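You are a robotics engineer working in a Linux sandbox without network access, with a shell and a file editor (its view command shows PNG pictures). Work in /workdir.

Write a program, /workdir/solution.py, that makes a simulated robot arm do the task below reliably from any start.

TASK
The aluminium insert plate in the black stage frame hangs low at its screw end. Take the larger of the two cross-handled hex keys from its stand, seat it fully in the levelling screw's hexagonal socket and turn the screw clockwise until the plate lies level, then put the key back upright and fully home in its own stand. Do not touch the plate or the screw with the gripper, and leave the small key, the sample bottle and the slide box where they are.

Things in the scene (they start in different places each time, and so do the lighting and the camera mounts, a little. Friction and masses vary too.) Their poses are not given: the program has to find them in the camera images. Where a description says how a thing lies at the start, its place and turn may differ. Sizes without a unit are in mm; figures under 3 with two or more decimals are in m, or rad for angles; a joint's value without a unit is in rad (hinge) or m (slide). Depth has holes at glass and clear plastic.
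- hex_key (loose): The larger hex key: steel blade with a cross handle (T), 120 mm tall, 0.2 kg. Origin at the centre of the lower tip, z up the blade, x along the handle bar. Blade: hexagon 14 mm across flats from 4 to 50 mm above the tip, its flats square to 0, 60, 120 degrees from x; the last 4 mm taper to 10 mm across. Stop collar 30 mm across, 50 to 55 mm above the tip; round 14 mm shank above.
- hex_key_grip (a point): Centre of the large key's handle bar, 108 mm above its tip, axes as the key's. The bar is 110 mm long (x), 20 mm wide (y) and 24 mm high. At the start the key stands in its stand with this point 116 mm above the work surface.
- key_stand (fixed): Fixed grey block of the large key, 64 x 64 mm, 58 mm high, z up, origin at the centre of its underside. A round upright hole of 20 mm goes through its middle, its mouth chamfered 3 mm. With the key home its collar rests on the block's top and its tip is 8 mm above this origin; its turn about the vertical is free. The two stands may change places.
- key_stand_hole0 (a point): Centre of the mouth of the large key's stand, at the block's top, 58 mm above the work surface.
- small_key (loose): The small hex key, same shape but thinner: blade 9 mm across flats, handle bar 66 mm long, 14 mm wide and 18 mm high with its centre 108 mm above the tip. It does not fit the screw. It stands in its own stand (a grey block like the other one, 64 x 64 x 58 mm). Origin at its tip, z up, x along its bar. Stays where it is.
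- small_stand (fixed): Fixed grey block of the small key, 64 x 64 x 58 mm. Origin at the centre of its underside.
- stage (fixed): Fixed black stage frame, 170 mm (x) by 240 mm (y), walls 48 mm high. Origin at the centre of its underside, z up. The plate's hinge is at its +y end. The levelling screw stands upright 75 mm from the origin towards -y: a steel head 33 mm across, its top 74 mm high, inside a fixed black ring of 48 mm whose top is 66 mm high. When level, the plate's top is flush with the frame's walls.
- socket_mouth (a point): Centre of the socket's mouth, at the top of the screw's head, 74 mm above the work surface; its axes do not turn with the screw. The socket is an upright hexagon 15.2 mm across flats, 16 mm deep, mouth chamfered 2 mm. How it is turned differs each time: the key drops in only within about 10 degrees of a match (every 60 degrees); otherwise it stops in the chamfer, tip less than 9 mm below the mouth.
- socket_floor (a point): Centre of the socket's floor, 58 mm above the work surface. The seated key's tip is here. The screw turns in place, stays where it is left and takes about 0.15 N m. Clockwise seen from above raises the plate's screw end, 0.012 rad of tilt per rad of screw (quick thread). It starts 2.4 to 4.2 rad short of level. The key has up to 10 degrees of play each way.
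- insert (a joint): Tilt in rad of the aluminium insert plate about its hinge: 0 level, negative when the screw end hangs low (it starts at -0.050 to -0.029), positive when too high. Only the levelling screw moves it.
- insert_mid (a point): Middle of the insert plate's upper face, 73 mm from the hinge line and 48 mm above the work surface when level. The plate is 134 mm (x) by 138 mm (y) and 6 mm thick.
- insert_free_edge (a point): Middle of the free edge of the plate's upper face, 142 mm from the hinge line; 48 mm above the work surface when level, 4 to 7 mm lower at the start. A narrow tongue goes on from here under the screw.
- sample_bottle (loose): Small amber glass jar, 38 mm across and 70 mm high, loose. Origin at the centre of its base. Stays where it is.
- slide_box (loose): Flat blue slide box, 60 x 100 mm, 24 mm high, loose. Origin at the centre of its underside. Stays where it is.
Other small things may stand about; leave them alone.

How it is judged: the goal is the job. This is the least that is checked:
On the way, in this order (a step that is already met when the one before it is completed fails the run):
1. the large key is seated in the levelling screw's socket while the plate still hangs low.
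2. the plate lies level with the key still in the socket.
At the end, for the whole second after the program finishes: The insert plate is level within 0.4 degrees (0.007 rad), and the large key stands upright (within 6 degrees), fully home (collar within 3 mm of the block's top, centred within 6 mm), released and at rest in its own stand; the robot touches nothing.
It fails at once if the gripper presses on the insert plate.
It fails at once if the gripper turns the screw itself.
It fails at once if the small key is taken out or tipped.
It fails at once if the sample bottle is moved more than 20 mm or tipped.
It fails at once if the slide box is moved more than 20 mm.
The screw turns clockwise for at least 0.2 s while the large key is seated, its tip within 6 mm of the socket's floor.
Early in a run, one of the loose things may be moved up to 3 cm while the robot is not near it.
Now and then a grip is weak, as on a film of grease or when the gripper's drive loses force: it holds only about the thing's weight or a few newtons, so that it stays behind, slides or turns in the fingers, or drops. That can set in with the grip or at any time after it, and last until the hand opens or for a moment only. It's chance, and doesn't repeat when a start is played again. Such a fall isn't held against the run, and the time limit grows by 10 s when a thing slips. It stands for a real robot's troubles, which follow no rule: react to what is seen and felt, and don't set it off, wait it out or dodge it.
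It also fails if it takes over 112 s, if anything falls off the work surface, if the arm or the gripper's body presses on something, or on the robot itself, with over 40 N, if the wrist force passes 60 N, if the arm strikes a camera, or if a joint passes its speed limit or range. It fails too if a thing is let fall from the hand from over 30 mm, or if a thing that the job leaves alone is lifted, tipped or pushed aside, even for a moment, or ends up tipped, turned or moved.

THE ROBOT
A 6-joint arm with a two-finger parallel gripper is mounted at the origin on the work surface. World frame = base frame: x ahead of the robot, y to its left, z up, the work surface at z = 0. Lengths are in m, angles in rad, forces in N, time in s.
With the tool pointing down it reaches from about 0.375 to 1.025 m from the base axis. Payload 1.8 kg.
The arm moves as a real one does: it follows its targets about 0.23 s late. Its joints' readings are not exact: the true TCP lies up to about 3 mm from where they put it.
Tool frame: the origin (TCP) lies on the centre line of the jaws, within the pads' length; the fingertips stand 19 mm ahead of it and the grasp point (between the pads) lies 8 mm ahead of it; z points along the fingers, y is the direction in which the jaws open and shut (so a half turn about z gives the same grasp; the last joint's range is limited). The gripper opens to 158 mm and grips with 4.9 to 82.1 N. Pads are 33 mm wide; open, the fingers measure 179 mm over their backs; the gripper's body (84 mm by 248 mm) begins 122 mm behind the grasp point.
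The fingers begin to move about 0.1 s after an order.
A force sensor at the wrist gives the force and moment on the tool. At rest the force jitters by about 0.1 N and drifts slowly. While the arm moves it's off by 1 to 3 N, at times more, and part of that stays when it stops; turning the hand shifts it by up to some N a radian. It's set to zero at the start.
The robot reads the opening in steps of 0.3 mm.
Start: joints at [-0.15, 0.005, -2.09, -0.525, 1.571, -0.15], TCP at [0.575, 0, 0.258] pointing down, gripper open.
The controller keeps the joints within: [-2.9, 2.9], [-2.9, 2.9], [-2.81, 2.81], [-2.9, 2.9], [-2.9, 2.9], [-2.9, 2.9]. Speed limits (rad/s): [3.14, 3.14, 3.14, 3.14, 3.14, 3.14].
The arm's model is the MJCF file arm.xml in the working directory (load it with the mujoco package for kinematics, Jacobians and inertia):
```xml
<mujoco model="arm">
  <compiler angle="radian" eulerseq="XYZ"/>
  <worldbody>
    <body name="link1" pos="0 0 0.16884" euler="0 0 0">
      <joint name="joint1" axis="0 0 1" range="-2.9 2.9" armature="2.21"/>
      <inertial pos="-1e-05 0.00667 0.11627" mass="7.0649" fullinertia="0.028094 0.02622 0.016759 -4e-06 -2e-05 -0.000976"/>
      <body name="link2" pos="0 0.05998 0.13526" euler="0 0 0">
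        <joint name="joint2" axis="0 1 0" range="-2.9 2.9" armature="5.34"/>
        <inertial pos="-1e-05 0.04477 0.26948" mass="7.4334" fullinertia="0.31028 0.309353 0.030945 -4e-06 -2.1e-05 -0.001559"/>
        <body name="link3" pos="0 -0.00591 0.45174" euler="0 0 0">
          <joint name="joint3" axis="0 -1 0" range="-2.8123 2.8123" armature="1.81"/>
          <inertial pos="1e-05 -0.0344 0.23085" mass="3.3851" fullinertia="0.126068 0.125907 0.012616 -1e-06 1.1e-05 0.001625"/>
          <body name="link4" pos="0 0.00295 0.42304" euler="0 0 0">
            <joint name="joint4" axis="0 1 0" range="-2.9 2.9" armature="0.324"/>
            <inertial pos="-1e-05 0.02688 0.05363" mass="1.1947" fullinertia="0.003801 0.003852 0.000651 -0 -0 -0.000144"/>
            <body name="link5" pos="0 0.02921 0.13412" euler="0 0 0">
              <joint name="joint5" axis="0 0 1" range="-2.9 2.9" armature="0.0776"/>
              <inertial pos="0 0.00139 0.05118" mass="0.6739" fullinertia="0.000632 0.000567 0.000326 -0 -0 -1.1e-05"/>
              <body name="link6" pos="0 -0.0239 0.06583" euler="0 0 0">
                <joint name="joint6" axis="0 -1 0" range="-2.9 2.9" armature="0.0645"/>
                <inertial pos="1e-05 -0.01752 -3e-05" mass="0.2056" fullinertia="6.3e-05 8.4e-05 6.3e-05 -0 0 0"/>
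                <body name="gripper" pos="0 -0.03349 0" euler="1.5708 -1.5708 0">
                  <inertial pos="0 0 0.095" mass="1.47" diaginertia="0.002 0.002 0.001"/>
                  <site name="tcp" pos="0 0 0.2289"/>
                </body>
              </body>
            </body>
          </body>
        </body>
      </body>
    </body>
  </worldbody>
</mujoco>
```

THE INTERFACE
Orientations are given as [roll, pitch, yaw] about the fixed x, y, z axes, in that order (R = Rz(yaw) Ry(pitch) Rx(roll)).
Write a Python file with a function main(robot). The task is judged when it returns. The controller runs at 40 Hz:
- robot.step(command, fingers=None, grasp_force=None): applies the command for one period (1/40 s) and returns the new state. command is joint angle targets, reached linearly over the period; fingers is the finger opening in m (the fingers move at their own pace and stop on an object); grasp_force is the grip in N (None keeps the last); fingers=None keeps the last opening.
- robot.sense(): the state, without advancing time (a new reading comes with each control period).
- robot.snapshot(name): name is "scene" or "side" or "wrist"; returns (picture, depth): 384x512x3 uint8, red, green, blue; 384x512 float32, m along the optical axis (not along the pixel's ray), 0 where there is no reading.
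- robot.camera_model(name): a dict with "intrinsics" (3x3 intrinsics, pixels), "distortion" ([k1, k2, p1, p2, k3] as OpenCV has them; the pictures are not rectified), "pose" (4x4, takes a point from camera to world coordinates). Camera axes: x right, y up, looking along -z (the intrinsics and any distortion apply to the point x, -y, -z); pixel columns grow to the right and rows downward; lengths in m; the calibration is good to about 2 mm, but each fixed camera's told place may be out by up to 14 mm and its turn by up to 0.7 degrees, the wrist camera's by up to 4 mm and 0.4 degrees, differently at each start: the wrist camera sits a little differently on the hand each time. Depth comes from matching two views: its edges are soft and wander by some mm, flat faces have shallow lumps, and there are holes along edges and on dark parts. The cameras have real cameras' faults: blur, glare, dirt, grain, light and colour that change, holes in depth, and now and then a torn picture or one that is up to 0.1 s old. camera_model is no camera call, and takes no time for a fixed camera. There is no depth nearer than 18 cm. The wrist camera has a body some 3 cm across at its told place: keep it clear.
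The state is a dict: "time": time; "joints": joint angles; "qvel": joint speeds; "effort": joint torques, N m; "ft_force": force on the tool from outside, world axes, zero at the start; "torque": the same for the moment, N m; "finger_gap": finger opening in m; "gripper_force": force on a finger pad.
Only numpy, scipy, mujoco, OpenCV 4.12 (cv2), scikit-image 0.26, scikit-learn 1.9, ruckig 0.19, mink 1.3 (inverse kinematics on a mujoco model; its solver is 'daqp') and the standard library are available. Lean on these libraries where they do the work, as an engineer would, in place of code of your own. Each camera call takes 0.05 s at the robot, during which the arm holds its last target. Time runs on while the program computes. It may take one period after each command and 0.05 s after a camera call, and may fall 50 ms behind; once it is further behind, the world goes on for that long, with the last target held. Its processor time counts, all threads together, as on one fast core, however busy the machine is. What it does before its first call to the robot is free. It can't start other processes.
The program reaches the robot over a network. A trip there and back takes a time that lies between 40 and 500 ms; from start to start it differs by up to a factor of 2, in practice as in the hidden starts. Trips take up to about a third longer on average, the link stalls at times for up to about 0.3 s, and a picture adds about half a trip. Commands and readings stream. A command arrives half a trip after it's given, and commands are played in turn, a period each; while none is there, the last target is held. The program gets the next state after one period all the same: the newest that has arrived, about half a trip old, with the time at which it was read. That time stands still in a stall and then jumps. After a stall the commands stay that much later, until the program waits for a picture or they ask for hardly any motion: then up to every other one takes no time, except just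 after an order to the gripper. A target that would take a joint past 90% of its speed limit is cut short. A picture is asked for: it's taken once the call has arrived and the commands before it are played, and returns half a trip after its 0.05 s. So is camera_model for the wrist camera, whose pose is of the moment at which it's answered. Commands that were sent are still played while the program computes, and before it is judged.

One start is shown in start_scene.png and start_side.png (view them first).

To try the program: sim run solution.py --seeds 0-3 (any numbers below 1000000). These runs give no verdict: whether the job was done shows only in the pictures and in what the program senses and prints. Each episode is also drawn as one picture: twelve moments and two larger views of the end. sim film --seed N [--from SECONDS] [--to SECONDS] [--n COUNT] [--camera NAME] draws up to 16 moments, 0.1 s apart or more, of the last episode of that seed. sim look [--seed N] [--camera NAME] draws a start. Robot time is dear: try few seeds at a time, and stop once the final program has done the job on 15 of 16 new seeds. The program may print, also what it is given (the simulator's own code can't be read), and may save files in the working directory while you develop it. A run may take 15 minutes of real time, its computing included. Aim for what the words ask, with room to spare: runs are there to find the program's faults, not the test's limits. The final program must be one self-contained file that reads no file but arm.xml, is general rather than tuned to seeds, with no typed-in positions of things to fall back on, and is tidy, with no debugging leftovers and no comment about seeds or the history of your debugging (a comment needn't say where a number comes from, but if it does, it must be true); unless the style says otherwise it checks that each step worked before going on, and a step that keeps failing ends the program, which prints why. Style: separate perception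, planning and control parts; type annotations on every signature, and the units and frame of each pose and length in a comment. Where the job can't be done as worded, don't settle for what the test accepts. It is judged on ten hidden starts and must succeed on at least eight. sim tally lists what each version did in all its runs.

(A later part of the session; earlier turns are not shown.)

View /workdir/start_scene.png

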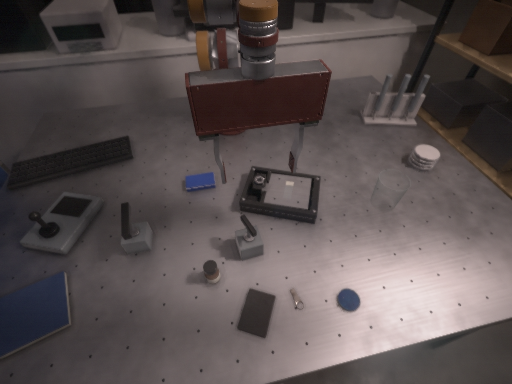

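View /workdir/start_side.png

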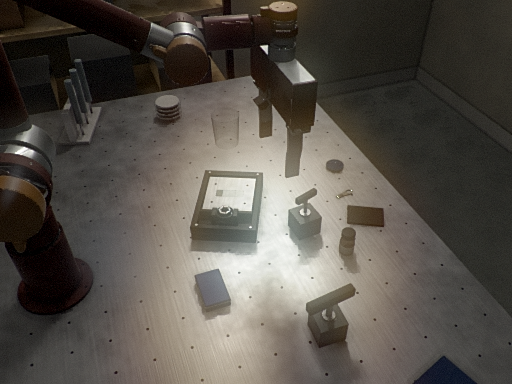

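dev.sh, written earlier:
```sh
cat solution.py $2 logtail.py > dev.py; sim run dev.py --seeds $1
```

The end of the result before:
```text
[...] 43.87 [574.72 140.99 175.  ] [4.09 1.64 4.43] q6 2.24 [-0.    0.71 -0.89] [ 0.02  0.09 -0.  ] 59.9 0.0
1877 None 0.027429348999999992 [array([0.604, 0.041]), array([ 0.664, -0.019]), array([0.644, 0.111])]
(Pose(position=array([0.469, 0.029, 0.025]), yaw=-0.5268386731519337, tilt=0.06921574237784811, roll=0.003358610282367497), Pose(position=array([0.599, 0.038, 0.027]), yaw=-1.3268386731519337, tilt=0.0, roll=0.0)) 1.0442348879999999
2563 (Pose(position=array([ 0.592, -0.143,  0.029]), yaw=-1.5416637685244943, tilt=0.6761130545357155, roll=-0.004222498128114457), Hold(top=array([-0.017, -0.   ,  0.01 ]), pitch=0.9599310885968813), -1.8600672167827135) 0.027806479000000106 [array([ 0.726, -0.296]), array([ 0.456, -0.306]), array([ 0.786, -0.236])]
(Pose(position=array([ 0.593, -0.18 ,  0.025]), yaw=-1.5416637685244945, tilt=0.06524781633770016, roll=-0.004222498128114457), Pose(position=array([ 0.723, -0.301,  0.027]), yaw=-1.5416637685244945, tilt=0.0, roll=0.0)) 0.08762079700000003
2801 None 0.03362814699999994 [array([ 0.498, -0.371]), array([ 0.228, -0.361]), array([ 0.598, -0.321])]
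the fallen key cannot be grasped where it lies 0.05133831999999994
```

```bash
cd /workdir; rm data/r_*; bash dev.sh 20,24,30,31 drop.py | grep -v printed
```

```text
seed 20: ran (96.32 s, 1.78 s of it while the program computed)
  peaks (forces smoothed over 0.04 s; joint_speed as a share of its limit): {'wrist_N': 18.59, 'joint_speed': 0.71}
     11.0 s  socket at [0.4423 0.1413], plate tilt -0.0485
     15.3 s  large key at [ 0.5529 -0.0944]
     25.9 s  setback: the key is not between the jaws
     33.0 s  the key's tip is at [0.466 0.081 0.017], its axis along [-0.33 -0.94 -0.06]
     33.0 s  plan (Pose(position=array([ 0.4282, -0.0259,  0.0284]), yaw=1.2336421681401046, tilt=0.6755201544946627, roll=0.002113350155168038), Hold(top=array([-0.0173,  0.    ,  0.0105]), pitch=0.9599310885968813), 0.8766805398427868)
     49.4 s  the key is -0.2 mm from its seat in the stand F [-1.3  0.9  8.1] 45
     72.8 s  the key is -0.3 mm from its seat in the socket F [-5.6 -0.2 11.2] 45
     79.1 s  plate tilt 0.0005 after a turn of 4.37 F [-9.4 -0.9 17.1]
     91.0 s  the key is 0.7 mm from its seat in the stand F [-2.4  0.6  9.8] 45
     94.7 s  the key stands [ 2.1 -0.5 -0. ] mm from where it was found
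     94.7 s  done: the plate is level and the key is home
    data/r_27461.pkl
seed 24: ran (120.9 s, 3.22 s of it while the program computed)
  peaks (forces smoothed over 0.04 s; joint_speed as a share of its limit): {'wrist_N': 15.44, 'joint_speed': 0.71}
     10.0 s  socket at [0.583  0.0344], plate tilt -0.0402
     14.1 s  large key at [ 0.5901 -0.349 ]
     23.0 s  setback: the key is not between the jaws
     31.2 s  the key's tip is at [ 0.603 -0.263  0.017], its axis along [-0.12  0.99 -0.07]
     31.2 s  the key is hemmed in: moving it to a clear spot
     31.2 s  plan Pose(position=array([ 0.5939, -0.1875,  0.0235]), yaw=-1.4497354209111009, tilt=0.07006681082541455, roll=-0.004364685591758164) Pose(position=array([ 0.7139, -0.2883,  0.0256]), yaw=-1.4497354209111009, tilt=0.0, roll=0.0)
     43.1 s  plan (Pose(position=array([ 0.7095, -0.2518,  0.0279]), yaw=-1.4491019049975722, tilt=0.5081024207146743, roll=-0.002349102034727259), Hold(top=array([-0.0167, -0.    ,  0.0134]), pitch=1.1344640137963142), -1.860135555385035)
     47.7 s  setback: the grip is weak (31 N)
     55.0 s  the key's tip is at [ 0.723 -0.363  0.016], its axis along [-0.12  0.99 -0.06]
     55.0 s  plan (Pose(position=array([ 0.7096, -0.2517,  0.0279]), yaw=-1.4537321679084445, tilt=0.5000301702111356, roll=-0.005342423160988763), Hold(top=array([-0.0166, -0.0001,  0.0135]), pitch=1.1344640137963142), -1.860135555385035)
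     71.0 s  the key is -0.4 mm from its seat in the stand F [-1.8  0.6  8.7] 45
     88.7 s  the key's tip has moved [0.  0.  5.9] mm in the hand
     95.8 s  the key is -0.9 mm from its seat in the socket F [-2.   0.1  8.1] 45
    101.2 s  plate tilt 0.0007 after a turn of 3.68 F [-8.2  0.5 15.7]
    115.0 s  the key is -0.3 mm from its seat in the stand F [-1.   0.9  7.9] 45
    119.3 s  the key stands [ 0.3 -0.2  0. ] mm from where it was found
    119.3 s  done: the plate is level and the key is home
    data/r_27465.pkl
seed 30: ran (95.41 s, 1.61 s of it while the program computed)
  peaks (forces smoothed over 0.04 s; joint_speed as a share of its limit): {'wrist_N': 13.05, 'joint_speed': 0.71}
     10.2 s  socket at [0.6133 0.1121], plate tilt -0.0425
     14.3 s  large key at [ 0.4815 -0.2165]
     23.0 s  setback: the key is not between the jaws
     30.3 s  the key's tip is at [ 0.523 -0.118  0.016], its axis along [ 0.26  0.96 -0.07]
     30.3 s  plan (Pose(position=array([ 0.5517, -0.0089,  0.0271]), yaw=-1.8314026447968668, tilt=0.6777830569776209, roll=-0.0014653249173344465), Hold(top=array([-0.0174, -0.    ,  0.0105]), pitch=0.9599310885968813), -2.3864936178440774)
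     49.1 s  the key is 0.2 mm from its seat in the stand F [-1.7  0.6  7.9] 45
     72.0 s  the key is -0.5 mm from its seat in the socket F [-4.6  0.4  8.7] 45
     77.6 s  plate tilt -0.0015 after a turn of 3.87 F [-7.6  0.5 12.1]
     90.1 s  the key is -0.1 mm from its seat in the stand F [-1.3  1.   8.1] 45
     93.8 s  the key stands [ 1.1 -0.9 -0. ] mm from where it was found
     93.8 s  done: the plate is level and the key is home
    data/r_27464.pkl
seed 31: ran (95.47 s, 2.57 s of it while the program computed)
  peaks (forces smoothed over 0.04 s; joint_speed as a share of its limit): {'wrist_N': 9.78, 'joint_speed': 0.71}
      9.4 s  socket at [0.5183 0.033 ], plate tilt -0.0349
     13.1 s  large key at [ 0.5447 -0.2569]
     20.8 s  setback: the key is not between the jaws
     26.6 s  the key's tip is at [ 0.501 -0.203  0.019], its axis along [-0.99 -0.12 -0.07]
     26.6 s  the key is hemmed in: moving it to a clear spot
     26.6 s  plan Pose(position=array([ 0.4255, -0.2117,  0.026 ]), yaw=0.11890564683411853, tilt=0.06803945072808881, roll=0.00019318866934339902) Pose(position=array([ 0.5063, -0.4016,  0.0284]), yaw=0.11890564683411853, tilt=0.0, roll=0.0)
     38.4 s  plan (Pose(position=array([ 0.4697, -0.4076,  0.0309]), yaw=0.1262765815236262, tilt=0.501542039378793, roll=0.002567529199955967), Hold(top=array([-0.0166,  0.    ,  0.0135]), pitch=1.1344640137963142), 0.6156634518641857)
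     52.9 s  the key is -1.2 mm from its seat in the stand F [ 0.2  0.  -0. ] 45
     74.1 s  the key is -1.4 mm from its seat in the socket F [1.6 1.4 0.3] 45
     78.8 s  plate tilt 0.0003 after a turn of 3.23 F [-4.1  1.2  8.1]
     90.5 s  the key is -0.8 mm from its seat in the stand F [-0.3  0.2  0.8] 45
     93.9 s  the key stands [-0.1 -0.2 -0. ] mm from where it was found
     93.9 s  done: the plate is level and the key is home
    data/r_27462.pkl
seed 20 drawn, picture: /workdir/pics/film_48_20.png
seed 24 drawn, picture: /workdir/pics/film_48_24.png
seed 30 drawn, picture: /workdir/pics/film_48_30.png
seed 31 drawn, picture: /workdir/pics/film_48_31.png
4 run
```

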